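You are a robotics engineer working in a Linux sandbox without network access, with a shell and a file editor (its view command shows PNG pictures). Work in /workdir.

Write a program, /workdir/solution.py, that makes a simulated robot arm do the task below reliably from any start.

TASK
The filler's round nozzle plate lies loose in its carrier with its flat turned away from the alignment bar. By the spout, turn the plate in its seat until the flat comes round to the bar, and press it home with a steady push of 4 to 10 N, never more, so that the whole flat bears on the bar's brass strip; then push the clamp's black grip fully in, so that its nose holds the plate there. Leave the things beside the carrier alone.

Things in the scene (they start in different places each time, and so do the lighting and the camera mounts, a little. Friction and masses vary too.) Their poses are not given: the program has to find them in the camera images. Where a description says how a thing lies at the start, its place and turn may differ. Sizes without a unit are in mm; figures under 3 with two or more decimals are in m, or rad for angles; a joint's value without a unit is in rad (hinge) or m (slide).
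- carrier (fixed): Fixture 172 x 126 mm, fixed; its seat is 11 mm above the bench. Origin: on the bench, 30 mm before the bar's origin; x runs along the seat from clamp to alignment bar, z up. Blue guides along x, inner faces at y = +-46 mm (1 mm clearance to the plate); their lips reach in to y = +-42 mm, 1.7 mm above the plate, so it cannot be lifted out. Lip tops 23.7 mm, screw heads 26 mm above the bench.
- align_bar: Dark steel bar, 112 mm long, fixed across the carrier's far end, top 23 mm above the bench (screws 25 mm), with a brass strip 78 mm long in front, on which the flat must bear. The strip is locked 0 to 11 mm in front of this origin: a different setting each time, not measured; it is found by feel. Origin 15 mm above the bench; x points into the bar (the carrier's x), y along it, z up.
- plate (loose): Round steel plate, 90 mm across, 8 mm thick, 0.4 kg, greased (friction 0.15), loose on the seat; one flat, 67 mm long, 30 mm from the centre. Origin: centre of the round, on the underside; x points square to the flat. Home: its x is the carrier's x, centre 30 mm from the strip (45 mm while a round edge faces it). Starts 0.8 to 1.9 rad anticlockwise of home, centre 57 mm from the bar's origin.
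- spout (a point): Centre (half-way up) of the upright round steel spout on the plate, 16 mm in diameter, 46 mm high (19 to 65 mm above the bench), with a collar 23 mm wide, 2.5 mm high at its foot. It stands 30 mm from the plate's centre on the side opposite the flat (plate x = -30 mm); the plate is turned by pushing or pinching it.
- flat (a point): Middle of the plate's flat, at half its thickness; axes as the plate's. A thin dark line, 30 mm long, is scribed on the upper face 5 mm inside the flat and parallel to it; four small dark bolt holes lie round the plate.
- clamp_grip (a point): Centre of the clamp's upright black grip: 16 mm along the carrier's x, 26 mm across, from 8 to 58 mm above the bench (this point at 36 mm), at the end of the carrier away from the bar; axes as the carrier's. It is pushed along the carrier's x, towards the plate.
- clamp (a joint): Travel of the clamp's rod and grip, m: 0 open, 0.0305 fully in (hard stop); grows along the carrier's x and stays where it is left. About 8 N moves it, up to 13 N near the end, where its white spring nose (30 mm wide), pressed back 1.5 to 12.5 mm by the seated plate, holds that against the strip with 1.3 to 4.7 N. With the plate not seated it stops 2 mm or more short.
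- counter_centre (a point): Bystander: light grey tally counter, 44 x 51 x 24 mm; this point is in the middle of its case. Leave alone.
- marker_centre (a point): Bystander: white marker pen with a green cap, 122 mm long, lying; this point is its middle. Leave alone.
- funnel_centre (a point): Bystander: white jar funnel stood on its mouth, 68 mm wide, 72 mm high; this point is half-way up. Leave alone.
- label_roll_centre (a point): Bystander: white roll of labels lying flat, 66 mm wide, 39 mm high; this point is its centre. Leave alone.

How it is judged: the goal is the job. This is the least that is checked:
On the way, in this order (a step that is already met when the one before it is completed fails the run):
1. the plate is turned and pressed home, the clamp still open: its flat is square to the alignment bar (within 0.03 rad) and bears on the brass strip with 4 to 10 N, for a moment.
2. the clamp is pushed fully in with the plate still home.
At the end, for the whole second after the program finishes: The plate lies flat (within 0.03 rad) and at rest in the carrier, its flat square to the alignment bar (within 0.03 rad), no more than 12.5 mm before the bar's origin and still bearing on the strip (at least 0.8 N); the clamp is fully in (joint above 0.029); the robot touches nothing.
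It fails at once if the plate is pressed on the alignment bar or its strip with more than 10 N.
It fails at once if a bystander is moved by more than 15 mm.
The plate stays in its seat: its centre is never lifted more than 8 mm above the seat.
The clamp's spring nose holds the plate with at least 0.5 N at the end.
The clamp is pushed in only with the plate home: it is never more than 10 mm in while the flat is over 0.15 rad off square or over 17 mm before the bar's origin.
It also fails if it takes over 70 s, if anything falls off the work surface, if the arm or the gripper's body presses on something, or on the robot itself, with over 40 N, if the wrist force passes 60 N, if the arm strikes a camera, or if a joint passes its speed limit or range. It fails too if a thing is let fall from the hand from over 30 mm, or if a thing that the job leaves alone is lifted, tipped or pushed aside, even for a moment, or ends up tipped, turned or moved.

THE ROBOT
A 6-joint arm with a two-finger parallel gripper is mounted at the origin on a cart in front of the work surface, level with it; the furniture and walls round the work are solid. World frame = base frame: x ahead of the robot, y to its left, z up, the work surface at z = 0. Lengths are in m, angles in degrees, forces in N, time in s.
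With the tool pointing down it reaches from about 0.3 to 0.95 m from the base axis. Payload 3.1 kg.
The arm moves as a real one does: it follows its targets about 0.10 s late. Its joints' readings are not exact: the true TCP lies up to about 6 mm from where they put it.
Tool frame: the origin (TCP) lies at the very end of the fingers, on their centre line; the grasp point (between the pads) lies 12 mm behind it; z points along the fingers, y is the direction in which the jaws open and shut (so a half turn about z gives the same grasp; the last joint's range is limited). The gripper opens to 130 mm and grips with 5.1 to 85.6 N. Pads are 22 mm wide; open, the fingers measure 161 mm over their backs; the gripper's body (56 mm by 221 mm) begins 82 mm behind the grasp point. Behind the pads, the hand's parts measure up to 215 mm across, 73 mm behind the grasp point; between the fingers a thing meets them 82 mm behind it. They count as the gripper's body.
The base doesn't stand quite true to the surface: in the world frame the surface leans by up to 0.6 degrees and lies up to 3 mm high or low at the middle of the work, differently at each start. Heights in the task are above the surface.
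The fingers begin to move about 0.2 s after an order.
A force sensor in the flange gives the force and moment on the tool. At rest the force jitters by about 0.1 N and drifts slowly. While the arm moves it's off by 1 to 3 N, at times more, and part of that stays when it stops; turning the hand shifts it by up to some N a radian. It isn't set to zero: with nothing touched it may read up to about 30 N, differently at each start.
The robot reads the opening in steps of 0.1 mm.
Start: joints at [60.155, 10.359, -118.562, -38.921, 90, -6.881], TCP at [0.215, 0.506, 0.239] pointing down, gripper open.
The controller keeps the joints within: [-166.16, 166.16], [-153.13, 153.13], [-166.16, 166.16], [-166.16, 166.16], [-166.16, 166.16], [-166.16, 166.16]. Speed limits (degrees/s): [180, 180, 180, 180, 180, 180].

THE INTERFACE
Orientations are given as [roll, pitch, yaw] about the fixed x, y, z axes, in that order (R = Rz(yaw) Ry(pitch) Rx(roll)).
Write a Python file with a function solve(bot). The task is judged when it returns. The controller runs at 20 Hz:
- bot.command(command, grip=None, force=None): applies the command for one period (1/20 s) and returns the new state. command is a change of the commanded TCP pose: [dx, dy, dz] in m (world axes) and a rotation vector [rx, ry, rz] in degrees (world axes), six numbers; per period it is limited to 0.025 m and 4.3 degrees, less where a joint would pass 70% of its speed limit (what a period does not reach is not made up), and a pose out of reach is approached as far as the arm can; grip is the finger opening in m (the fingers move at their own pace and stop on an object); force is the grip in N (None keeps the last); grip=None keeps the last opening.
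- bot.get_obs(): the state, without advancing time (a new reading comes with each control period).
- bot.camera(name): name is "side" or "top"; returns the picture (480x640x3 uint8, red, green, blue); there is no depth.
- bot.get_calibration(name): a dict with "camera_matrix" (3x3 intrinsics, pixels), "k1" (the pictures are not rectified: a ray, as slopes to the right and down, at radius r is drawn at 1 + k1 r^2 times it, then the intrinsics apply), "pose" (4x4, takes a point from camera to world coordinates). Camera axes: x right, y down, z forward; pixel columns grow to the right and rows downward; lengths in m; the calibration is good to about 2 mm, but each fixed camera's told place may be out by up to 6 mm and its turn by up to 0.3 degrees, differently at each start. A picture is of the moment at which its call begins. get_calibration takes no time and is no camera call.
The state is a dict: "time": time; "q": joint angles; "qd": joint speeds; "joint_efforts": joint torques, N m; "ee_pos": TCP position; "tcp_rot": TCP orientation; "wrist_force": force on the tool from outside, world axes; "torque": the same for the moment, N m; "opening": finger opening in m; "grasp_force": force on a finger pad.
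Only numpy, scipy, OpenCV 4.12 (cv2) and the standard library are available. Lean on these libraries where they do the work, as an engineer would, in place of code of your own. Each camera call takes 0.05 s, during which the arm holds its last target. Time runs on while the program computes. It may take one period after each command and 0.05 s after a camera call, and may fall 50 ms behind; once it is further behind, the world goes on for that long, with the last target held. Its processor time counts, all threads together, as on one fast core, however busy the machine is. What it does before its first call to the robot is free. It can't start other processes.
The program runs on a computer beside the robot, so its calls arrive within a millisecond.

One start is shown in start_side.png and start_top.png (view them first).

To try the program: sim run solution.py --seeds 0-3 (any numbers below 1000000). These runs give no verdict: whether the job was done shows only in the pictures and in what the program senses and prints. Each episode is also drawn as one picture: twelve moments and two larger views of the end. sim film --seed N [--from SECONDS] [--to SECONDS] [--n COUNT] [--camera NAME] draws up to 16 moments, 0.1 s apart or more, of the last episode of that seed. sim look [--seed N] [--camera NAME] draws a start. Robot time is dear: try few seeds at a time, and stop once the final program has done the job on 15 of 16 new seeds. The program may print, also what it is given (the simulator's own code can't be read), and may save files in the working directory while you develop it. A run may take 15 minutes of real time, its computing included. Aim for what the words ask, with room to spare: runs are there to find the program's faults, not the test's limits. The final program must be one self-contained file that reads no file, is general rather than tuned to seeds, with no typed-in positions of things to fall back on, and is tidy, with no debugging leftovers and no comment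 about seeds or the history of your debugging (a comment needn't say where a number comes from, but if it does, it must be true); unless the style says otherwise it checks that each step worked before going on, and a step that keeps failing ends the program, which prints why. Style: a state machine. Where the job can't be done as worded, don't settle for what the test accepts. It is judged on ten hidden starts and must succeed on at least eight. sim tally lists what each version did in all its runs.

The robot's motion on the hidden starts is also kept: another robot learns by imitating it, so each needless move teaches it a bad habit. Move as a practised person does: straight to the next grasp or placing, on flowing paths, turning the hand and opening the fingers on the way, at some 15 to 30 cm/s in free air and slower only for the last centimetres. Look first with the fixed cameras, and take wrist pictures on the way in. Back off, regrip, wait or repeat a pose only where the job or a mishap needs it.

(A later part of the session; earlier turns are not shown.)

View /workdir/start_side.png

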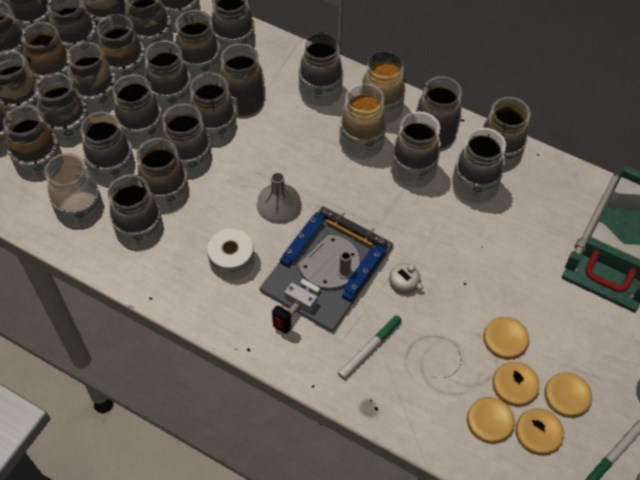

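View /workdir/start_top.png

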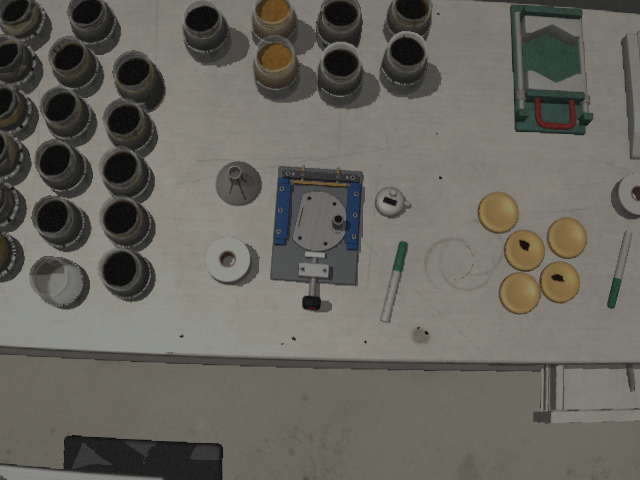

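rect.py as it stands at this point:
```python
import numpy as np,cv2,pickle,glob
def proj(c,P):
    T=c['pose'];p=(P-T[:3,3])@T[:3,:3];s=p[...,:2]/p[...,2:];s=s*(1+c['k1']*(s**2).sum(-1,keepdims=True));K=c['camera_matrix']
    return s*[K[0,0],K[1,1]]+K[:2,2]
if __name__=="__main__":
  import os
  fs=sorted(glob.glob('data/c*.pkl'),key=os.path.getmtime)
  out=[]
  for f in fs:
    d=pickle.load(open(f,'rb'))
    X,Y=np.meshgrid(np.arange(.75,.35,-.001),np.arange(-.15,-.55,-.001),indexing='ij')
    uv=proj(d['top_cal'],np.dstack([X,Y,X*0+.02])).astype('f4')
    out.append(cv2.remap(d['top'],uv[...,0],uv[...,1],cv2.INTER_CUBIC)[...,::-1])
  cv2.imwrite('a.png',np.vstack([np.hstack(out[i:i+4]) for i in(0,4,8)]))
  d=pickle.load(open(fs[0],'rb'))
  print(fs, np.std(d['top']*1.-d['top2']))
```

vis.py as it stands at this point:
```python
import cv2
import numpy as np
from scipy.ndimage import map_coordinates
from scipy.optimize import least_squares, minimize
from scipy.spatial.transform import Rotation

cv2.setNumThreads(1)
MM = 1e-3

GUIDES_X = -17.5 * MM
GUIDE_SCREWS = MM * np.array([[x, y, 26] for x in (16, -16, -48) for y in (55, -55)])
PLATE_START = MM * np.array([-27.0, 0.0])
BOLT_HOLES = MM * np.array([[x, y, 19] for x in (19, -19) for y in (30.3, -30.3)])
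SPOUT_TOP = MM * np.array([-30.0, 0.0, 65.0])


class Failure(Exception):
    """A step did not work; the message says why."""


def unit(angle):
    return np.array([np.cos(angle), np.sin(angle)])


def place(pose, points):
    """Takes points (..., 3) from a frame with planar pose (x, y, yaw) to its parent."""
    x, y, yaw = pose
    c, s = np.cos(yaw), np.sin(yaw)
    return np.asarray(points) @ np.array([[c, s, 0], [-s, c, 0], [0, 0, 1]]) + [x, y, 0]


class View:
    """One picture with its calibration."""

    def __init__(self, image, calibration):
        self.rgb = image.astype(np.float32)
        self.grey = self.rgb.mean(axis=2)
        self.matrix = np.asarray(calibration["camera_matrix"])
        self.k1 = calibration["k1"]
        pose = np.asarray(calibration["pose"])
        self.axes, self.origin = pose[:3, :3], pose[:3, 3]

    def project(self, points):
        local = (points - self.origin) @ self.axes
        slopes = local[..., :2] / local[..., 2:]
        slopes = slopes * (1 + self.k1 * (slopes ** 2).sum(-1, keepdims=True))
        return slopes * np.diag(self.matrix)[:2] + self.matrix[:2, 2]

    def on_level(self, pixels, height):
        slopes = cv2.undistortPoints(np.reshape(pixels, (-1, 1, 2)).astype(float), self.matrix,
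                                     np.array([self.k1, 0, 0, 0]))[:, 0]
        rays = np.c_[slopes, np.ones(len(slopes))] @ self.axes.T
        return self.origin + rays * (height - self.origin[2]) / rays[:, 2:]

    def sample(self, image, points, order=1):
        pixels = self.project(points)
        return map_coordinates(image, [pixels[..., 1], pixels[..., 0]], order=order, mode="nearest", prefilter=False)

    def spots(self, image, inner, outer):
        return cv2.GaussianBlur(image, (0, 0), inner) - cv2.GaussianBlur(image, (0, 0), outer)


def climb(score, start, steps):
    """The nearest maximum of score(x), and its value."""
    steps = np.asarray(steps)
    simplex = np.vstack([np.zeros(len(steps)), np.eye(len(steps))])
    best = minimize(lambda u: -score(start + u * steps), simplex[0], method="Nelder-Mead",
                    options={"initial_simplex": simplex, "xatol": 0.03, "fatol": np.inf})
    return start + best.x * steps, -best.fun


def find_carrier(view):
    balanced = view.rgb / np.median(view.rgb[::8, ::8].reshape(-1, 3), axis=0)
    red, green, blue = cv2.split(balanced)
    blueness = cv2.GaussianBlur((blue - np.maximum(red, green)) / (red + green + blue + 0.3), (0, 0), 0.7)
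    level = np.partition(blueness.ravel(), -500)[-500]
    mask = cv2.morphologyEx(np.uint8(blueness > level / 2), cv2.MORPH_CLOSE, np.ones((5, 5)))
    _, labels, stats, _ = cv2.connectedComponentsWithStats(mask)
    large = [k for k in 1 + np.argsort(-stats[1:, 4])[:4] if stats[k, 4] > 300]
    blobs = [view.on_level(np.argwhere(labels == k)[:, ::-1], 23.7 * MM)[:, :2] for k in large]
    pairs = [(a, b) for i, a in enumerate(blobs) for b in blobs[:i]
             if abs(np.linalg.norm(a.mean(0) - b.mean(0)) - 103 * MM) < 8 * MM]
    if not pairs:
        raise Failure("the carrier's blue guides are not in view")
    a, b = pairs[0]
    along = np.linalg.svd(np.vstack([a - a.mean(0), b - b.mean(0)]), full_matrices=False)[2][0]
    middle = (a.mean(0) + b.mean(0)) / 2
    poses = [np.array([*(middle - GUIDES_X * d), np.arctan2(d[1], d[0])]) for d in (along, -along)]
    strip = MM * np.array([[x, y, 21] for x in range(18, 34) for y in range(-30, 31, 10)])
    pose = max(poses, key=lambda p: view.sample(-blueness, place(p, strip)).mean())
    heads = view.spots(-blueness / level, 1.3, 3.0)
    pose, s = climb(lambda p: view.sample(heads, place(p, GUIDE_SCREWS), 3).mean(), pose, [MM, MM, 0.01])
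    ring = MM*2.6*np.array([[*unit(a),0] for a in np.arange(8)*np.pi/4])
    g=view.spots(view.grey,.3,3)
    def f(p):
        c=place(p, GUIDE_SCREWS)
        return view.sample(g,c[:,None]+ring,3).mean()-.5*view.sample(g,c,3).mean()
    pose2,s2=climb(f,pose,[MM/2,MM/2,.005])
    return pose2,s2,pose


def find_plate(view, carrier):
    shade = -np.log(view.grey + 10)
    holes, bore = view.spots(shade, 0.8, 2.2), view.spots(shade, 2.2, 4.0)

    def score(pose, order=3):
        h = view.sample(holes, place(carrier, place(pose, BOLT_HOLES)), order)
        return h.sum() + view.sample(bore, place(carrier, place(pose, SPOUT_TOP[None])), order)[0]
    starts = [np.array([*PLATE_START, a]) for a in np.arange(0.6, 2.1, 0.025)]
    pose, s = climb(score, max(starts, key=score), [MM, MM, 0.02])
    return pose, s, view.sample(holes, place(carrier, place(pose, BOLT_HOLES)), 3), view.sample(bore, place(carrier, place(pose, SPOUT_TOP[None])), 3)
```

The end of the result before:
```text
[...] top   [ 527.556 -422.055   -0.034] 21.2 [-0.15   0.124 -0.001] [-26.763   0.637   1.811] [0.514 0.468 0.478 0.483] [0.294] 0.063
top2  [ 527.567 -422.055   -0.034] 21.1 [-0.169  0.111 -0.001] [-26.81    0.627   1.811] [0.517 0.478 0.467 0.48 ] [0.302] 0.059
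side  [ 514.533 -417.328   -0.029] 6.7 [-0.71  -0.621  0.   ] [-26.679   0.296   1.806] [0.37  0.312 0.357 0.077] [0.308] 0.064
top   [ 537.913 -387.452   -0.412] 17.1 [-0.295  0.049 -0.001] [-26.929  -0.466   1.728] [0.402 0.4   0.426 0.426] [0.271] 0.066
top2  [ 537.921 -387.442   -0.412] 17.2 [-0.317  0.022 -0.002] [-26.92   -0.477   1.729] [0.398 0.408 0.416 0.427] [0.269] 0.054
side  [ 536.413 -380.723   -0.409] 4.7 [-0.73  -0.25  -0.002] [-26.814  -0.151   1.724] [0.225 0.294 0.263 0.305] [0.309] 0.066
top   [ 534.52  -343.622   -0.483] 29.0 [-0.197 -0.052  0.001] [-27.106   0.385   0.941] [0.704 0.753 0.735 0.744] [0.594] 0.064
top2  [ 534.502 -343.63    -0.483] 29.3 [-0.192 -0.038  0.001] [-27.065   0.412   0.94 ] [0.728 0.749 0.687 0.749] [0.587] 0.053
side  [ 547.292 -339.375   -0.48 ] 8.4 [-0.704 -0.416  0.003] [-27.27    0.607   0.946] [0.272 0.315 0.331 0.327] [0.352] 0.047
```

```bash
cd /workdir; sed -i 's/return pose2,s2,pose/return pose2,s2,pose/' vis.py; cat vis.py > e1.py; cat >> e1.py <<'E'

import pickle
def solve(bot):
    L=[];pics=[]
    top=View(bot.camera('top'),bot.get_calibration('top'))
    pics.append((bot.get_obs(),bot.camera('top'),bot.camera('side')))
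    car=find_carrier(top)[0];pl=find_plate(top,car)[0]
    sp=place(car,place(pl,SPOUT_TOP));print(car,pl,sp)
    o=bot.get_obs()
    S={'p':o['ee_pos'].copy(),'R':Rotation.from_euler('xyz',o['tcp_rot'],degrees=True)}
    def step(p,R,tag,**k):
        o=bot.command([*(p-S['p']),*(R*S['R'].inv()).as_rotvec(degrees=True)],**k);S['p']=p;S['R']=R
        L.append(dict(o,cmd=p.copy(),cR=R.as_euler('xyz',degrees=True),tag=tag));return o
    def move(p,yaw,T,tag,**k):
        p0=S['p'];R0=S['R'];rv=(Rotation.from_euler('xyz',[np.pi,0,yaw])*R0.inv()).as_rotvec();n=int(T*20)
        for i in range(1,n+1):
            u=i/n;s=u**3*(10-15*u+6*u*u);step(p0+(np.array(p)-p0)*s,Rotation.from_rotvec(rv*s)*R0,tag,**k)
    def hold(T,tag,**k):
        for i in range(int(T*20)):step(S['p'],S['R'],tag,**k)
    def snap(): pics.append((bot.get_obs(),bot.camera('top'),bot.camera('side')))
    yaw=car[2]+pl[2]
    move([sp[0],sp[1],.22],yaw-np.pi/2,4,'go',grip=.05);hold(.5,'h');snap()
    move([sp[0],sp[1],.09],yaw-np.pi/2,1.2,'go');hold(1,'h');snap()
    move([sp[0],sp[1],.09],yaw-np.pi/4,1.2,'rot');hold(1,'h');snap()
    move([sp[0],sp[1],.09],yaw,1.2,'rot');hold(1,'h');snap()
    move([sp[0],sp[1],.09],car[2],2,'rot');hold(1,'h');snap()
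    move([sp[0],sp[1],.09],yaw,2,'rot');hold(.5,'h')
    move([sp[0],sp[1],.04],yaw,1,'down');hold(1,'h');snap()
    hold(2,'close',grip=0,force=20);snap()
    d=np.array([*unit(car[2]-np.pi/2),0])
    f0=np.array(L[-1]['wrist_force'])
    for i in range(120):
        o=step(S['p']+d*.0001,S['R'],'push')
        if np.linalg.norm(o['wrist_force']-f0)>12:break
    hold(1.5,'hp');snap()
    move(S['p']-d*.001,yaw,.1,'back');hold(1,'hb')
    hold(1,'open',grip=.05)
    pickle.dump((L,pics,car,pl,sp,bot.get_calibration('top'),bot.get_calibration('side')),open('/workdir/data/e1.pkl','wb'))
E
sim run e1.py --seeds 1; python3 -c "import matplotlib;print('mpl')"; cat > v1.py <<'E'
import pickle,numpy as np,cv2
from rect import proj
L,pics,car,pl,sp,ct,cs=pickle.load(open('data/e1.pkl','rb'))
rows=[]
for k,c in((1,ct),(2,cs)):
  r=[]
  for p in pics[2:]:
    u,v=proj(c,sp+[0,0,.04]).astype(int)
    a=cv2.resize(p[k][v-105:v+105,u-105:u+105,::-1],None,fx=3,fy=3,interpolation=cv2.INTER_CUBIC)
    t=(proj(c,p[0]['ee_pos'])-[u-105,v-105]+.5)*3;cv2.circle(a,tuple(t.astype(int).tolist()),3,(0,0,255),-1)
    r.append(a)
  rows+= [np.hstack(r[:3]),np.hstack(r[3:6])]
cv2.imwrite('a.png',np.vstack(rows[:2]));cv2.imwrite('b.png',np.vstack(rows[2:]))
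E
python3 v1.py; ls pics
```

View /workdir/a.png

View /workdir/b.png

```text
seed 1: ran (28.62 s, 0.12 s of it while the program computed)
  peaks (forces smoothed over 0.04 s; joint_speed as a share of its limit): {'wrist_N': 12.11, 'joint_speed': 0.39}
  printed:
    [ 0.57815967 -0.31588678  0.06850335] [-2.69767353e-02 -1.90275517e-04  1.24865174e+00] [ 0.54373132 -0.34696331  0.065     ]
seed 1 drawn, picture: /workdir/pics/film_13_1.png
1 run
film_13_1.png
look_1.png
Traceback (most recent call last):
  File "<string>", line 1, in <module>
    import matplotlib;print('mpl')
    ^^^^^^^^^^^^^^^^^
ModuleNotFoundError: No module named 'matplotlib'
```

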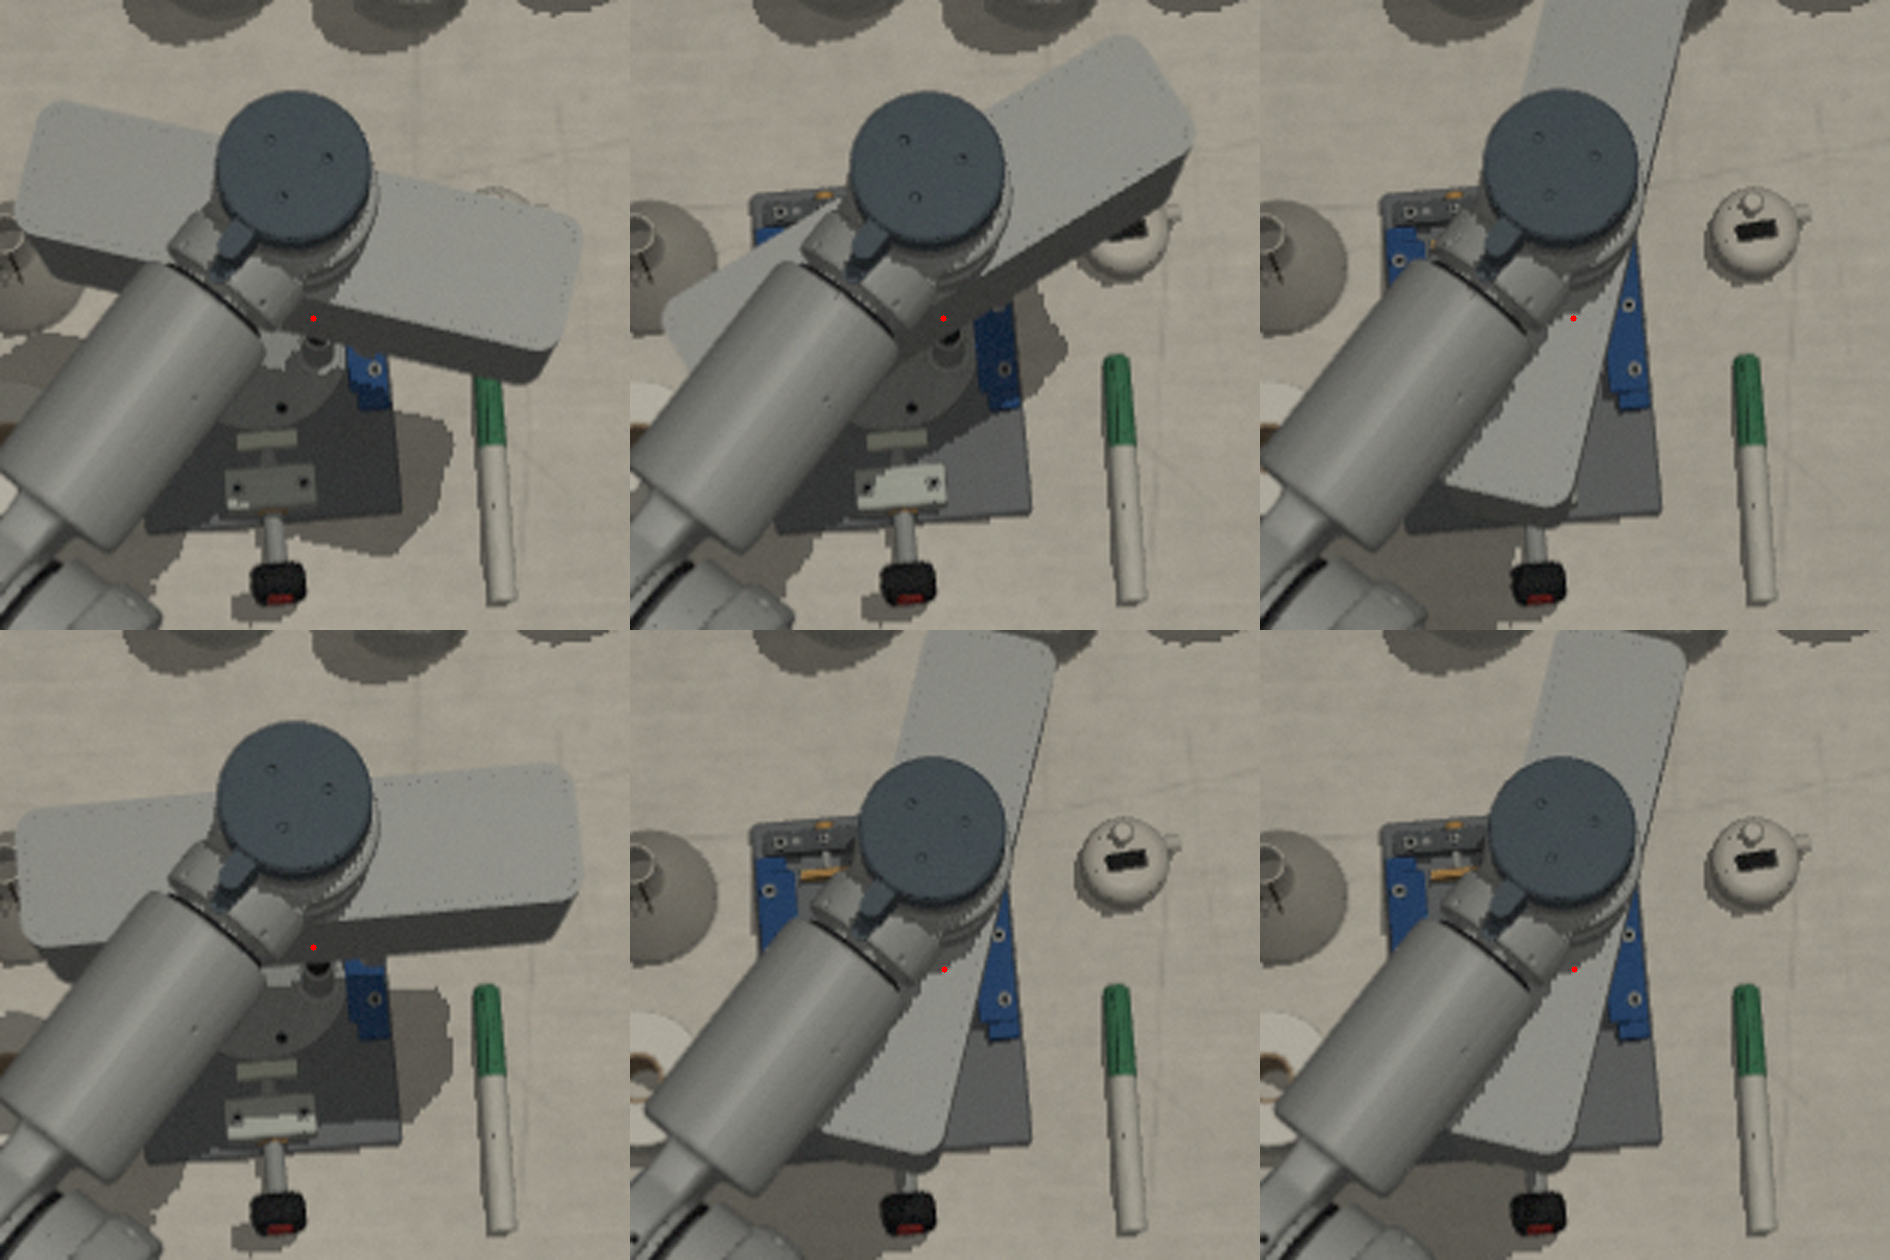

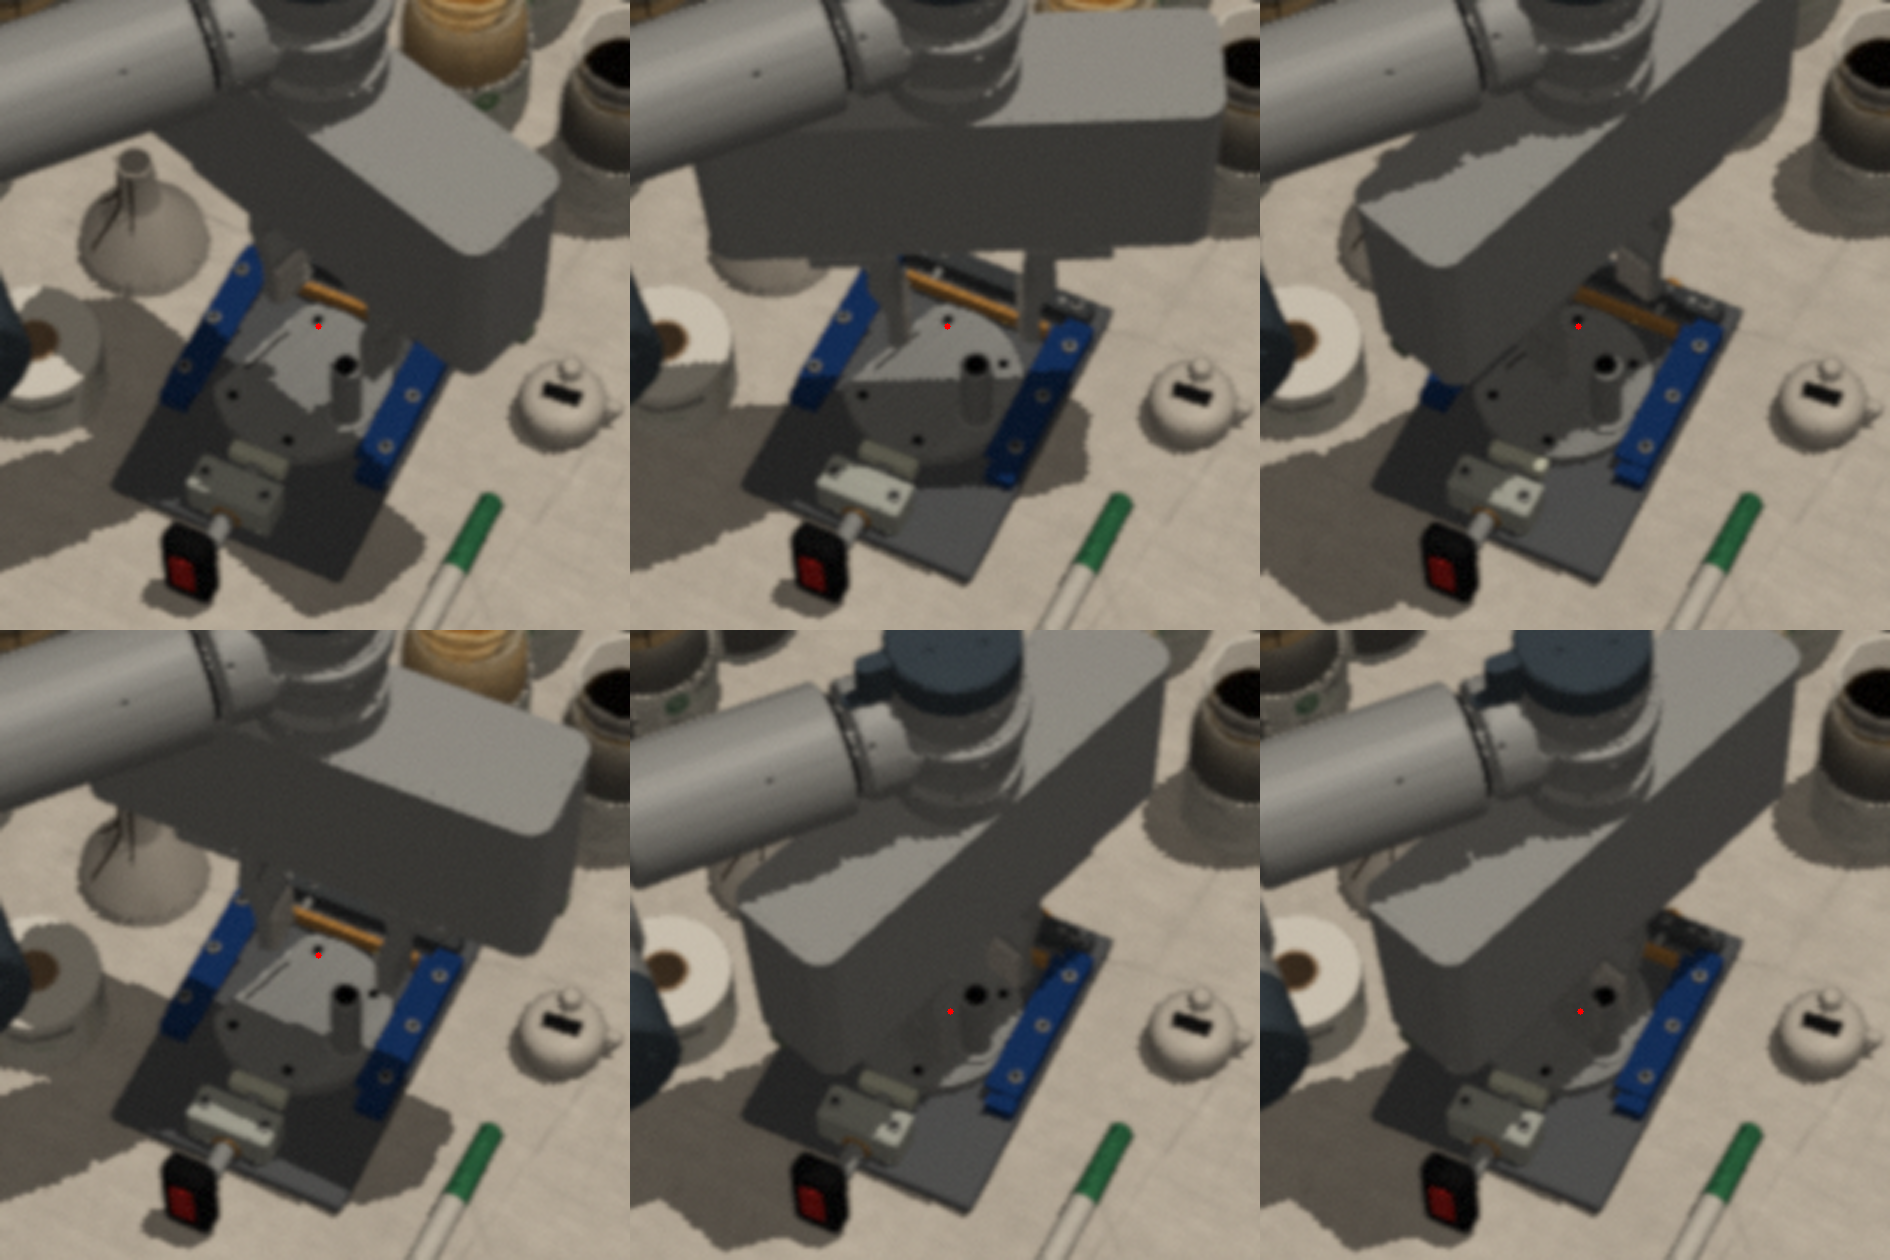

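```bash
cd /workdir; cat > p1.py <<'E'
import pickle,numpy as np
np.set_printoptions(precision=2,suppress=True,linewidth=220,sign=' ',floatmode='fixed')
L=pickle.load(open('data/e1.pkl','rb'))[0]
f0=L[0]['wrist_force'];t0=L[0]['torque']
for i,o in enumerate(L):
  if i%6==0 or (o['tag'] in('close','push','back','hb') and i%2==0): print(f"{o['time']:.2f}",o['tag'],o['cmd']*1e3,(o['ee_pos']-o['cmd'])*1e3,'yaw %.1f %.2f'%(o['cR'][2],o['tcp_rot'][2]-o['cR'][2]),o['wrist_force']-f0,(o['torque']-t0)*1e3,round(o['opening']*1e3,1),round(o['grasp_force'],1))
print(L[-1]['q'])
E
python3 p1.py
```

View /workdir/pics/film_13_1.png

```text
0.20 go [ 212.24  504.71  236.12] [-0.01  0.01 -0.00] yaw 67.1 0.00 [ 0.00  0.00  0.00] [ 0.00  0.00  0.00] 130.3 0.0
0.50 go [ 214.17  499.74  236.03] [-0.44  4.28  1.80] yaw 66.6 0.28 [ 0.28  1.00  1.00] [ 39.34  -5.06 -17.45] 97.9 0.0
0.80 go [ 223.21  476.51  235.59] [-1.43 10.46  2.47] yaw 64.4 0.78 [-0.30  0.53  0.34] [ 20.01  28.90   7.90] 50.3 0.0
1.10 go [ 242.32  427.42  234.66] [-3.96 18.05  2.78] yaw 59.7 1.41 [-1.37  0.57  0.07] [ 43.53  42.04 -22.43] 50.1 0.0
1.40 go [ 271.90  351.42  233.22] [-6.76 25.67  3.11] yaw 52.4 2.15 [-0.32  0.55 -0.04] [ 45.61  53.52 -34.30] 50.1 0.0
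1.70 go [ 310.38  252.56  231.35] [-8.66 32.09  3.73] yaw 42.9 2.80 [-2.73 -0.65 -0.30] [ 37.54  71.68 -40.50] 50.1 0.0
2.00 go [ 354.76  138.54  229.19] [-9.48 35.94  4.30] yaw 32.0 3.26 [-2.42 -0.15 -0.21] [ 39.67  60.03 -37.37] 50.1 0.0
2.30 go [ 401.20   19.22  226.93] [-13.05  36.42   2.45] yaw 20.6 3.29 [-2.10  0.03  0.51] [ 46.19  81.67 -73.54] 50.1 0.0
2.60 go [445.58 -94.80 224.77] [-12.64  33.14   2.67] yaw 9.6 3.02 [-4.92  0.51  0.63] [ 75.37  71.48 -55.66] 50.1 0.0
2.90 go [ 484.06 -193.65  222.90] [-10.58  26.40   3.48] yaw 0.2 2.46 [-5.65  0.21  0.40] [ 71.92  68.59 -64.79] 50.1 0.0
3.20 go [ 513.64 -269.65  221.46] [-8.37 19.06  3.33] yaw -7.1 1.76 [-4.36  0.20 -0.61] [ 46.09  49.23 -60.91] 50.1 0.0
3.50 go [ 532.75 -318.75  220.53] [-5.63 11.01  3.14] yaw -11.8 0.99 [-6.17  0.72 -0.45] [ 73.26  69.31 -62.14] 50.1 0.0
3.80 go [ 541.79 -341.98  220.09] [-0.91  5.28  2.74] yaw -14.1 0.32 [-5.67  0.75  0.15] [ 75.04  56.00 -43.86] 50.1 0.0
4.10 go [ 543.72 -346.95  220.00] [ 1.97  2.12  2.38] yaw -14.5 -0.02 [-6.75  1.10 -0.40] [102.50  66.43 -54.51] 50.1 0.0
4.40 h [ 543.73 -346.96  220.00] [ 2.36  1.83  2.40] yaw -14.5 -0.07 [-6.65  0.98  0.14] [118.69  84.37 -57.12] 50.1 0.0
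4.80 go [ 543.73 -346.96  219.91] [ 2.31  1.67  2.47] yaw -14.5 -0.09 [-6.40  1.49  0.15] [ 98.65  78.96 -68.31] 50.1 0.0
5.10 go [ 543.73 -346.96  200.21] [  3.37   0.83  13.45] yaw -14.5 -0.09 [-6.20  1.51  1.02] [104.90  70.66 -57.23] 50.1 0.0
5.40 go [ 543.73 -346.96  144.89] [  2.92   1.18  20.23] yaw -14.5 -0.09 [-6.67  0.00  0.27] [ 92.32  69.70 -55.38] 50.1 0.0
5.70 go [ 543.73 -346.96   98.39] [  2.46   1.54  12.16] yaw -14.5 -0.09 [-6.60  0.37 -0.73] [100.34  67.93 -69.04] 50.1 0.0
6.00 h [ 543.73 -346.96   90.00] [ 2.47  1.53  2.72] yaw -14.5 -0.09 [-7.39  0.52  0.43] [106.72  72.59 -76.30] 50.1 0.0
6.30 h [ 543.73 -346.96   90.00] [ 2.45  1.60  2.61] yaw -14.5 -0.09 [-6.66  0.85  0.35] [110.63  77.35 -78.34] 50.1 0.0
6.60 h [ 543.73 -346.96   90.00] [ 2.37  1.64  2.55] yaw -14.5 -0.09 [-6.58  1.18  0.36] [ 97.50  62.11 -62.02] 50.1 0.0
6.90 h [ 543.73 -346.96   90.00] [ 2.33  1.68  2.34] yaw -14.5 -0.09 [-6.87  0.98  0.43] [101.37  67.98 -68.58] 50.1 0.0
7.30 rot [ 543.73 -346.96   90.00] [ 2.32  1.68  2.34] yaw -11.6 -1.89 [-6.70  0.34 -0.00] [114.20  65.68 -63.66] 50.1 0.0
7.60 rot [ 543.73 -346.96   90.00] [ 2.44  1.80  2.34] yaw 4.5 -6.03 [-5.39  0.23  0.16] [ 91.08  72.26 -58.35] 50.1 0.0
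7.90 rot [ 543.73 -346.96   90.00] [ 2.48  1.76  2.34] yaw 23.6 -5.06 [-4.08 -0.65  0.62] [ 49.96  80.61 -66.22] 50.1 0.0
8.20 rot [ 543.73 -346.96   90.00] [ 2.50  1.76  2.33] yaw 30.4 -0.89 [-2.52 -0.10  0.41] [ 28.51  49.85 -41.21] 50.1 0.0
8.50 h [ 543.73 -346.96   90.00] [ 1.85  2.14  1.73] yaw 30.5 -0.08 [-2.45 -0.69  0.70] [ 43.19  61.96 -65.12] 50.1 0.0
8.80 h [ 543.73 -346.96   90.00] [ 1.95  2.00  1.84] yaw 30.5 -0.08 [-3.16 -0.61  0.22] [ 38.13  67.38 -70.98] 50.1 0.0
9.10 h [ 543.73 -346.96   90.00] [ 2.20  1.80  2.06] yaw 30.5 -0.08 [-3.25 -0.49  0.50] [ 45.10  65.64 -48.94] 50.1 0.0
9.50 rot [ 543.73 -346.96   90.00] [ 2.27  1.73  2.13] yaw 31.2 -0.64 [-2.88 -0.49  0.45] [ 48.28  64.75 -64.84] 50.1 0.0
9.80 rot [ 543.73 -346.96   90.00] [ 2.31  1.82  2.08] yaw 42.9 -4.98 [-2.57 -1.20  1.38] [ 32.02  58.98 -45.72] 50.1 0.0
10.10 rot [ 543.73 -346.96   90.00] [ 2.25  1.77  1.98] yaw 63.1 -6.12 [ 0.02 -0.04  0.25] [  4.88  27.62 -25.81] 50.1 0.0
10.40 rot [ 543.73 -346.96   90.00] [ 2.23  1.78  1.89] yaw 74.7 -2.21 [ 0.90  0.80  0.33] [-1.04 16.77 -2.86] 50.1 0.0
10.70 h [ 543.73 -346.96   90.00] [ 2.24  1.78  1.89] yaw 75.5 -0.10 [ 0.94  0.95  0.57] [11.12 -3.32 -6.20] 50.1 0.0
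11.00 h [ 543.73 -346.96   90.00] [ 2.28  1.75  2.09] yaw 75.5 -0.08 [ 0.88  0.61  0.24] [  5.80  25.87   3.85] 50.1 0.0
11.30 h [ 543.73 -346.96   90.00] [ 2.33  1.71  2.35] yaw 75.5 -0.08 [ 0.88  0.97  0.01] [-2.28 13.59  5.38] 50.1 0.0
11.70 rot [ 543.73 -346.96   90.00] [ 2.33  1.70  2.38] yaw 75.5 -0.07 [ 0.94  0.61  0.40] [-3.46 11.70 -9.07] 50.1 0.0
12.00 rot [ 543.73 -346.96   90.00] [ 2.33  1.71  2.38] yaw 72.6 1.36 [ 1.32 -0.11 -0.07] [ 3.31  9.81 -2.52] 50.1 0.0
12.30 rot [ 543.73 -346.96   90.00] [ 2.33  1.71  2.38] yaw 61.3 3.92 [ 0.44  0.47  1.11] [ 10.29  17.30 -10.31] 50.1 0.0
12.60 rot [ 543.73 -346.96   90.00] [ 2.70  1.42  2.74] yaw 43.0 5.58 [-1.41 -0.08  0.90] [ 19.19  45.64 -33.05] 50.1 0.0
12.90 rot [ 543.73 -346.96   90.00] [ 3.28  0.70  3.44] yaw 23.6 5.04 [-1.56 -0.18  0.33] [ 29.17  79.58 -49.01] 50.1 0.0
13.20 rot [ 543.73 -346.96   90.00] [ 3.21  0.31  3.62] yaw 9.6 2.92 [-4.74 -0.46  0.93] [ 66.91  71.89 -55.93] 50.1 0.0
13.50 rot [ 543.73 -346.96   90.00] [ 3.05  0.13  3.65] yaw 4.2 0.44 [-5.15  0.03  0.73] [ 72.68  70.05 -56.63] 50.1 0.0
13.80 h [ 543.73 -346.96   90.00] [ 2.36  1.05  2.92] yaw 3.9 -0.21 [-4.76  0.05  0.12] [ 85.93  84.82 -58.29] 50.1 0.0
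14.10 h [ 543.73 -346.96   90.00] [ 2.42  1.60  2.78] yaw 3.9 -0.16 [-5.37  0.32  0.16] [ 84.05  85.08 -48.74] 50.1 0.0
14.40 h [ 543.73 -346.96   90.00] [ 2.42  1.68  2.75] yaw 3.9 -0.10 [-4.94  0.13  0.12] [ 87.13  82.47 -72.54] 50.1 0.0
14.80 rot [ 543.73 -346.96   90.00] [ 2.41  1.68  2.74] yaw 3.9 -0.09 [-5.21  0.28 -0.11] [ 72.10  79.87 -68.79] 50.1 0.0
15.10 rot [ 543.73 -346.96   90.00] [ 2.42  1.68  2.73] yaw 6.8 -1.49 [-5.10 -1.22  0.74] [ 74.37  85.54 -81.72] 50.1 0.0
15.40 rot [ 543.73 -346.96   90.00] [ 2.38  1.71  2.54] yaw 18.1 -4.04 [-3.70 -0.42  0.52] [ 73.84  81.09 -69.92] 50.1 0.0
15.70 rot [ 543.73 -346.96   90.00] [ 2.57  1.95  2.54] yaw 36.3 -5.68 [-3.24 -1.64 -0.30] [ 45.39  71.67 -59.73] 50.1 0.0
16.00 rot [ 543.73 -346.96   90.00] [ 2.17  2.63  1.96] yaw 55.8 -5.13 [-0.71 -1.41  0.68] [ 17.26  34.63 -38.15] 50.1 0.0
16.30 rot [ 543.73 -346.96   90.00] [ 1.57  3.24  1.30] yaw 69.8 -3.04 [ 0.23  0.90  0.36] [-1.68 31.42 -8.82] 50.1 0.0
16.60 rot [ 543.73 -346.96   90.00] [ 1.65  3.25  1.29] yaw 75.2 -0.58 [ 0.60  0.83  0.21] [-4.96 -3.16  4.45] 50.1 0.0
16.90 h [ 543.73 -346.96   90.00] [ 2.33  2.31  2.00] yaw 75.5 0.05 [ 0.90  0.77  0.35] [  3.83  13.63  18.97] 50.1 0.0
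17.20 h [ 543.73 -346.96   90.00] [ 2.27  1.77  2.15] yaw 75.5 -0.01 [ 0.74  0.69  0.37] [-6.51 15.66 15.09] 50.1 0.0
17.50 down [ 543.73 -346.96   84.82] [ 2.34  1.65  6.03] yaw 75.5 -0.07 [ 0.79  1.04  0.13] [14.50 29.31 -5.73] 50.1 0.0
17.80 down [ 543.73 -346.96   60.34] [  2.84   1.26  10.74] yaw 75.5 -0.08 [ 0.36  0.83  0.75] [21.47 16.73 -5.42] 50.1 0.0
18.10 down [ 543.73 -346.96   41.33] [ 2.21  1.75  5.53] yaw 75.5 -0.08 [ 1.57  0.71  0.18] [-3.13  4.88  6.09] 50.1 0.0
18.40 h [ 543.73 -346.96   40.00] [ 2.46  1.59  2.58] yaw 75.5 -0.08 [ 1.21  0.45  0.53] [ 15.79   6.70   4.51] 50.1 0.0
18.70 h [ 543.73 -346.96   40.00] [ 2.46  1.59  2.57] yaw 75.5 -0.09 [ 0.95  0.71  0.76] [-4.69 18.15 -3.35] 50.1 0.0
19.00 h [ 543.73 -346.96   40.00] [ 2.33  1.70  2.46] yaw 75.5 -0.09 [ 0.89  0.33  0.66] [ 12.33  10.59 -15.77] 50.1 0.0
19.40 close [ 543.73 -346.96   40.00] [ 2.28  1.74  2.27] yaw 75.5 -0.09 [ 1.10  0.36  0.68] [  3.95  18.16 -14.72] 50.1 0.0
19.50 close [ 543.73 -346.96   40.00] [ 2.28  1.74  2.27] yaw 75.5 -0.08 [ 0.65  0.44  1.02] [ 8.85  8.81 -8.55] 50.1 0.0
19.60 close [ 543.73 -346.96   40.00] [ 2.28  1.74  2.27] yaw 75.5 -0.08 [ 1.00  0.31  0.95] [-9.93 -0.91  1.36] 43.5 0.0
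19.70 close [ 543.73 -346.96   40.00] [ 2.32  1.75  2.29] yaw 75.5 -0.08 [ 2.40 -2.28 -2.06] [-580.12 -798.78   25.64] 17.5 3.5
19.80 close [ 543.73 -346.96   40.00] [ 2.28  1.73  2.28] yaw 75.5 -0.22 [ 1.12  0.31  0.94] [ 49.95  98.55   2.35] 15.4 20.0
19.90 close [ 543.73 -346.96   40.00] [ 2.28  1.74  2.28] yaw 75.5 -0.22 [ 0.84  0.58  0.40] [ 23.39 101.11  -7.61] 15.4 20.0
20.00 close [ 543.73 -346.96   40.00] [ 2.27  1.74  2.28] yaw 75.5 -0.22 [ 0.98  0.84  0.64] [  34.90  104.07    7.19] 15.4 20.0
20.10 close [ 543.73 -346.96   40.00] [ 2.29  1.73  2.30] yaw 75.5 -0.22 [ 1.00  0.46  0.36] [ 32.67 100.25 -11.51] 15.4 20.0
20.20 close [ 543.73 -346.96   40.00] [ 2.29  1.73  2.30] yaw 75.5 -0.22 [ 0.95  0.60  1.08] [ 35.19 101.44  -2.03] 15.4 20.0
20.30 close [ 543.73 -346.96   40.00] [ 2.28  1.74  2.28] yaw 75.5 -0.22 [ 0.82  0.56  0.42] [ 36.83 106.91  -8.39] 15.4 20.0
20.40 close [ 543.73 -346.96   40.00] [ 2.28  1.73  2.29] yaw 75.5 -0.22 [ 0.78  0.08  0.74] [ 51.87 103.16  -9.91] 15.4 20.0
20.50 close [ 543.73 -346.96   40.00] [ 2.29  1.73  2.30] yaw 75.5 -0.22 [ 0.97  0.56  0.74] [ 34.87 109.89 -11.70] 15.4 20.0
20.60 close [ 543.73 -346.96   40.00] [ 2.29  1.72  2.30] yaw 75.5 -0.22 [ 0.69  0.88  0.67] [ 33.04 101.58  -6.77] 15.4 20.0
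20.70 close [ 543.73 -346.96   40.00] [ 2.28  1.73  2.29] yaw 75.5 -0.22 [ 1.03  0.62  0.85] [ 48.19 116.15  -0.89] 15.4 20.0
20.80 close [ 543.73 -346.96   40.00] [ 2.28  1.72  2.29] yaw 75.5 -0.22 [ 1.07  0.35  0.57] [ 30.96 100.03 -13.40] 15.4 20.0
20.90 close [ 543.73 -346.96   40.00] [ 2.29  1.74  2.29] yaw 75.5 -0.22 [ 1.17  0.08  0.76] [ 43.76 101.36  -2.85] 15.4 20.0
21.00 close [ 543.73 -346.96   40.00] [ 2.27  1.73  2.28] yaw 75.5 -0.22 [ 0.87  0.31  0.89] [58.08 95.88 -5.85] 15.4 20.0
21.10 close [ 543.73 -346.96   40.00] [ 2.28  1.73  2.30] yaw 75.5 -0.22 [ 0.88  0.34  0.79] [ 39.48 105.17 -10.92] 15.4 20.0
21.20 close [ 543.73 -346.96   40.00] [ 2.28  1.73  2.29] yaw 75.5 -0.22 [ 1.07  0.63  0.93] [ 23.61 109.17  -7.78] 15.4 20.0
21.30 close [ 543.73 -346.96   40.00] [ 2.28  1.73  2.30] yaw 75.5 -0.22 [ 0.77  0.37  0.82] [ 38.36 107.31  -9.46] 15.4 20.0
21.50 push [ 543.74 -347.06   40.00] [ 2.28  1.84  2.29] yaw 75.5 -0.22 [ 0.69  0.31  1.15] [36.53 95.82 -2.57] 15.4 20.0
21.60 push [ 543.75 -347.26   40.00] [ 2.26  2.04  2.28] yaw 75.5 -0.22 [ 0.78  0.32  0.58] [  44.07  101.62    9.44] 15.4 20.0
21.70 push [ 543.77 -347.46   40.00] [ 2.25  2.23  2.29] yaw 75.5 -0.22 [ 0.99  0.28  0.91] [34.87 83.71 -4.90] 15.4 20.0
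21.80 push [ 543.78 -347.66   40.00] [ 2.23  2.42  2.27] yaw 75.5 -0.17 [ 0.49  1.16  2.48] [168.45 205.40 -18.24] 15.4 20.0
21.90 push [ 543.79 -347.86   40.00] [ 2.25  2.62  2.27] yaw 75.5 -0.16 [ 0.71  1.47  3.12] [178.80 216.16  -6.95] 15.4 20.0
22.00 push [ 543.81 -348.06   40.00] [ 2.23  2.81  2.25] yaw 75.5 -0.15 [ 0.34  1.04  3.94] [178.60 269.58 -18.07] 15.4 20.0
22.10 push [ 543.82 -348.26   40.00] [ 2.36  2.89  2.25] yaw 75.5 -0.10 [ 0.37  1.45  3.54] [ 200.35  256.09    1.85] 15.4 20.0
22.20 push [ 543.83 -348.46   40.00] [ 2.54  2.86  2.26] yaw 75.5 -0.06 [ 0.29  1.09  3.61] [ 159.23  226.01   13.01] 15.4 20.0
22.30 push [ 543.85 -348.66   40.00] [ 2.67  2.87  2.26] yaw 75.5 -0.04 [ 0.43  1.42  3.23] [ 155.22  218.65    8.88] 15.4 20.0
22.40 push [ 543.86 -348.86   40.00] [ 2.79  2.85  2.27] yaw 75.5 -0.04 [ 0.24  1.64  2.84] [ 178.97  185.24    3.45] 15.4 20.0
22.50 push [ 543.88 -349.06   40.00] [ 2.86  2.82  2.26] yaw 75.5 -0.06 [ 0.30  1.50  2.86] [ 174.43  182.16    3.33] 15.5 20.0
22.60 push [ 543.89 -349.26   40.00] [ 2.90  2.82  2.28] yaw 75.5 -0.08 [ 0.36  1.91  2.91] [176.36 184.11  -1.31] 15.5 20.0
22.70 push [ 543.90 -349.46   40.00] [ 2.88  2.89  2.26] yaw 75.5 -0.06 [ 0.49  2.96  3.23] [ 503.96  138.94    9.11] 15.5 20.0
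22.80 push [ 543.92 -349.66   40.00] [ 2.83  2.98  2.27] yaw 75.5 -0.04 [ 0.23  4.68  3.91] [ 768.67  172.91    6.70] 15.4 20.0
22.90 push [ 543.93 -349.86   40.00] [ 2.78  3.05  2.26] yaw 75.5 -0.03 [ 0.26  5.76  4.88] [ 1006.91   271.06     9.43] 15.4 20.0
23.00 push [ 543.94 -350.06   40.00] [ 2.73  3.04  2.30] yaw 75.5 -0.02 [-0.66  6.56  5.73] [ 1226.11   368.14    21.94] 15.4 20.0
23.10 push [ 543.96 -350.26   40.00] [ 2.72  3.13  2.31] yaw 75.5 -0.02 [-0.99  7.26  6.33] [ 1325.81   455.90    43.12] 15.4 20.0
23.20 push [ 543.97 -350.46   40.00] [ 2.71  3.24  2.32] yaw 75.5 -0.01 [-1.23  8.01  7.00] [ 1455.20   549.36    21.70] 15.5 20.0
23.30 push [ 543.98 -350.65   40.00] [ 2.71  3.34  2.33] yaw 75.5 -0.01 [-1.58  8.52  7.37] [ 1550.99   609.21    32.66] 15.5 20.0
23.40 push [ 544.00 -350.85   40.00] [ 2.71  3.44  2.34] yaw 75.5 -0.00 [-1.79  8.51  7.89] [ 1649.15   710.48    39.83] 15.5 20.1
23.50 push [ 544.01 -351.05   40.00] [ 2.71  3.53  2.36] yaw 75.5 0.00 [-2.68  9.30  8.60] [ 1759.21   776.95    38.30] 15.5 20.1
23.70 hp [ 544.01 -351.05   40.00] [ 2.72  3.47  2.37] yaw 75.5 0.01 [-2.57  9.68  8.63] [ 1809.58   847.42    25.23] 15.5 20.1
24.00 hp [ 544.01 -351.05   40.00] [ 2.71  3.47  2.36] yaw 75.5 0.01 [-2.46  9.88  9.05] [ 1814.83   820.00    35.75] 15.5 20.1
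24.30 hp [ 544.01 -351.05   40.00] [ 2.72  3.47  2.37] yaw 75.5 0.01 [-2.19  9.38  9.24] [ 1802.75   824.14    26.56] 15.5 20.1
24.60 hp [ 544.01 -351.05   40.00] [ 2.73  3.46  2.38] yaw 75.5 0.01 [-2.54  9.52  8.74] [ 1807.68   847.20    37.71] 15.5 20.1
24.90 hp [ 544.01 -351.05   40.00] [ 2.73  3.46  2.38] yaw 75.5 0.01 [-2.64  9.78  8.46] [ 1829.07   836.81    35.26] 15.5 20.1
25.20 back [ 543.94 -350.06   40.00] [ 2.78  2.47  2.37] yaw 75.5 0.01 [-2.37  9.44  8.77] [ 1807.77   851.31    39.62] 15.5 20.1
25.30 hb [ 543.94 -350.06   40.00] [ 2.79  2.46  2.37] yaw 75.5 0.01 [-2.49  9.53  8.83] [ 1821.64   831.33    24.24] 15.5 20.1
25.40 hb [ 543.94 -350.06   40.00] [ 2.79  2.47  2.37] yaw 75.5 0.01 [-2.35  9.51  9.01] [ 1813.05   831.84    30.97] 15.5 20.1
25.50 hb [ 543.94 -350.06   40.00] [ 2.79  2.46  2.38] yaw 75.5 0.01 [-2.50  9.22  8.71] [ 1815.61   843.46    40.53] 15.5 20.1
25.60 hb [ 543.94 -350.06   40.00] [ 2.79  2.47  2.37] yaw 75.5 0.01 [-2.38  9.74  9.10] [ 1825.45   829.35    23.90] 15.5 20.1
25.70 hb [ 543.94 -350.06   40.00] [ 2.80  2.46  2.38] yaw 75.5 0.01 [-2.33  9.42  8.86] [ 1821.25   836.55    37.25] 15.5 20.1
25.80 hb [ 543.94 -350.06   40.00] [ 2.80  2.46  2.38] yaw 75.5 0.01 [-2.32  9.56  8.89] [ 1804.36   838.98    37.54] 15.5 20.1
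25.90 hb [ 543.94 -350.06   40.00] [ 2.79  2.46  2.37] yaw 75.5 0.01 [-2.43  9.57  9.12] [ 1832.75   830.90    31.61] 15.5 20.1
26.00 hb [ 543.94 -350.06   40.00] [ 2.79  2.46  2.38] yaw 75.5 0.01 [-2.39  9.58  8.86] [ 1822.84   816.00    31.03] 15.5 20.1
26.10 hb [ 543.94 -350.06   40.00] [ 2.79  2.45  2.38] yaw 75.5 0.01 [-2.60  9.45  8.79] [ 1817.47   848.28    39.42] 15.5 20.1
26.20 hb [ 543.94 -350.06   40.00] [ 2.79  2.46  2.37] yaw 75.5 0.01 [-2.46  9.70  8.85] [ 1816.45   826.85    34.40] 15.5 20.1
26.50 open [ 543.94 -350.06   40.00] [ 0.86 -0.32  2.07] yaw 75.5 -0.18 [ 0.83  1.33 -0.19] [24.46 21.71 -3.39] 34.0 0.0
26.80 open [ 543.94 -350.06   40.00] [ 0.49 -1.03  2.07] yaw 75.5 -0.32 [ 0.27  0.20  0.70] [-18.48  30.98  -0.02] 49.9 0.0
27.10 open [ 543.94 -350.06   40.00] [ 0.99 -0.93  2.32] yaw 75.5 -0.32 [ 0.77  0.54  0.20] [  5.74   5.35 -19.14] 50.1 0.0
[ -38.76   39.94 -113.99  -63.91   90.37 -113.90]
```

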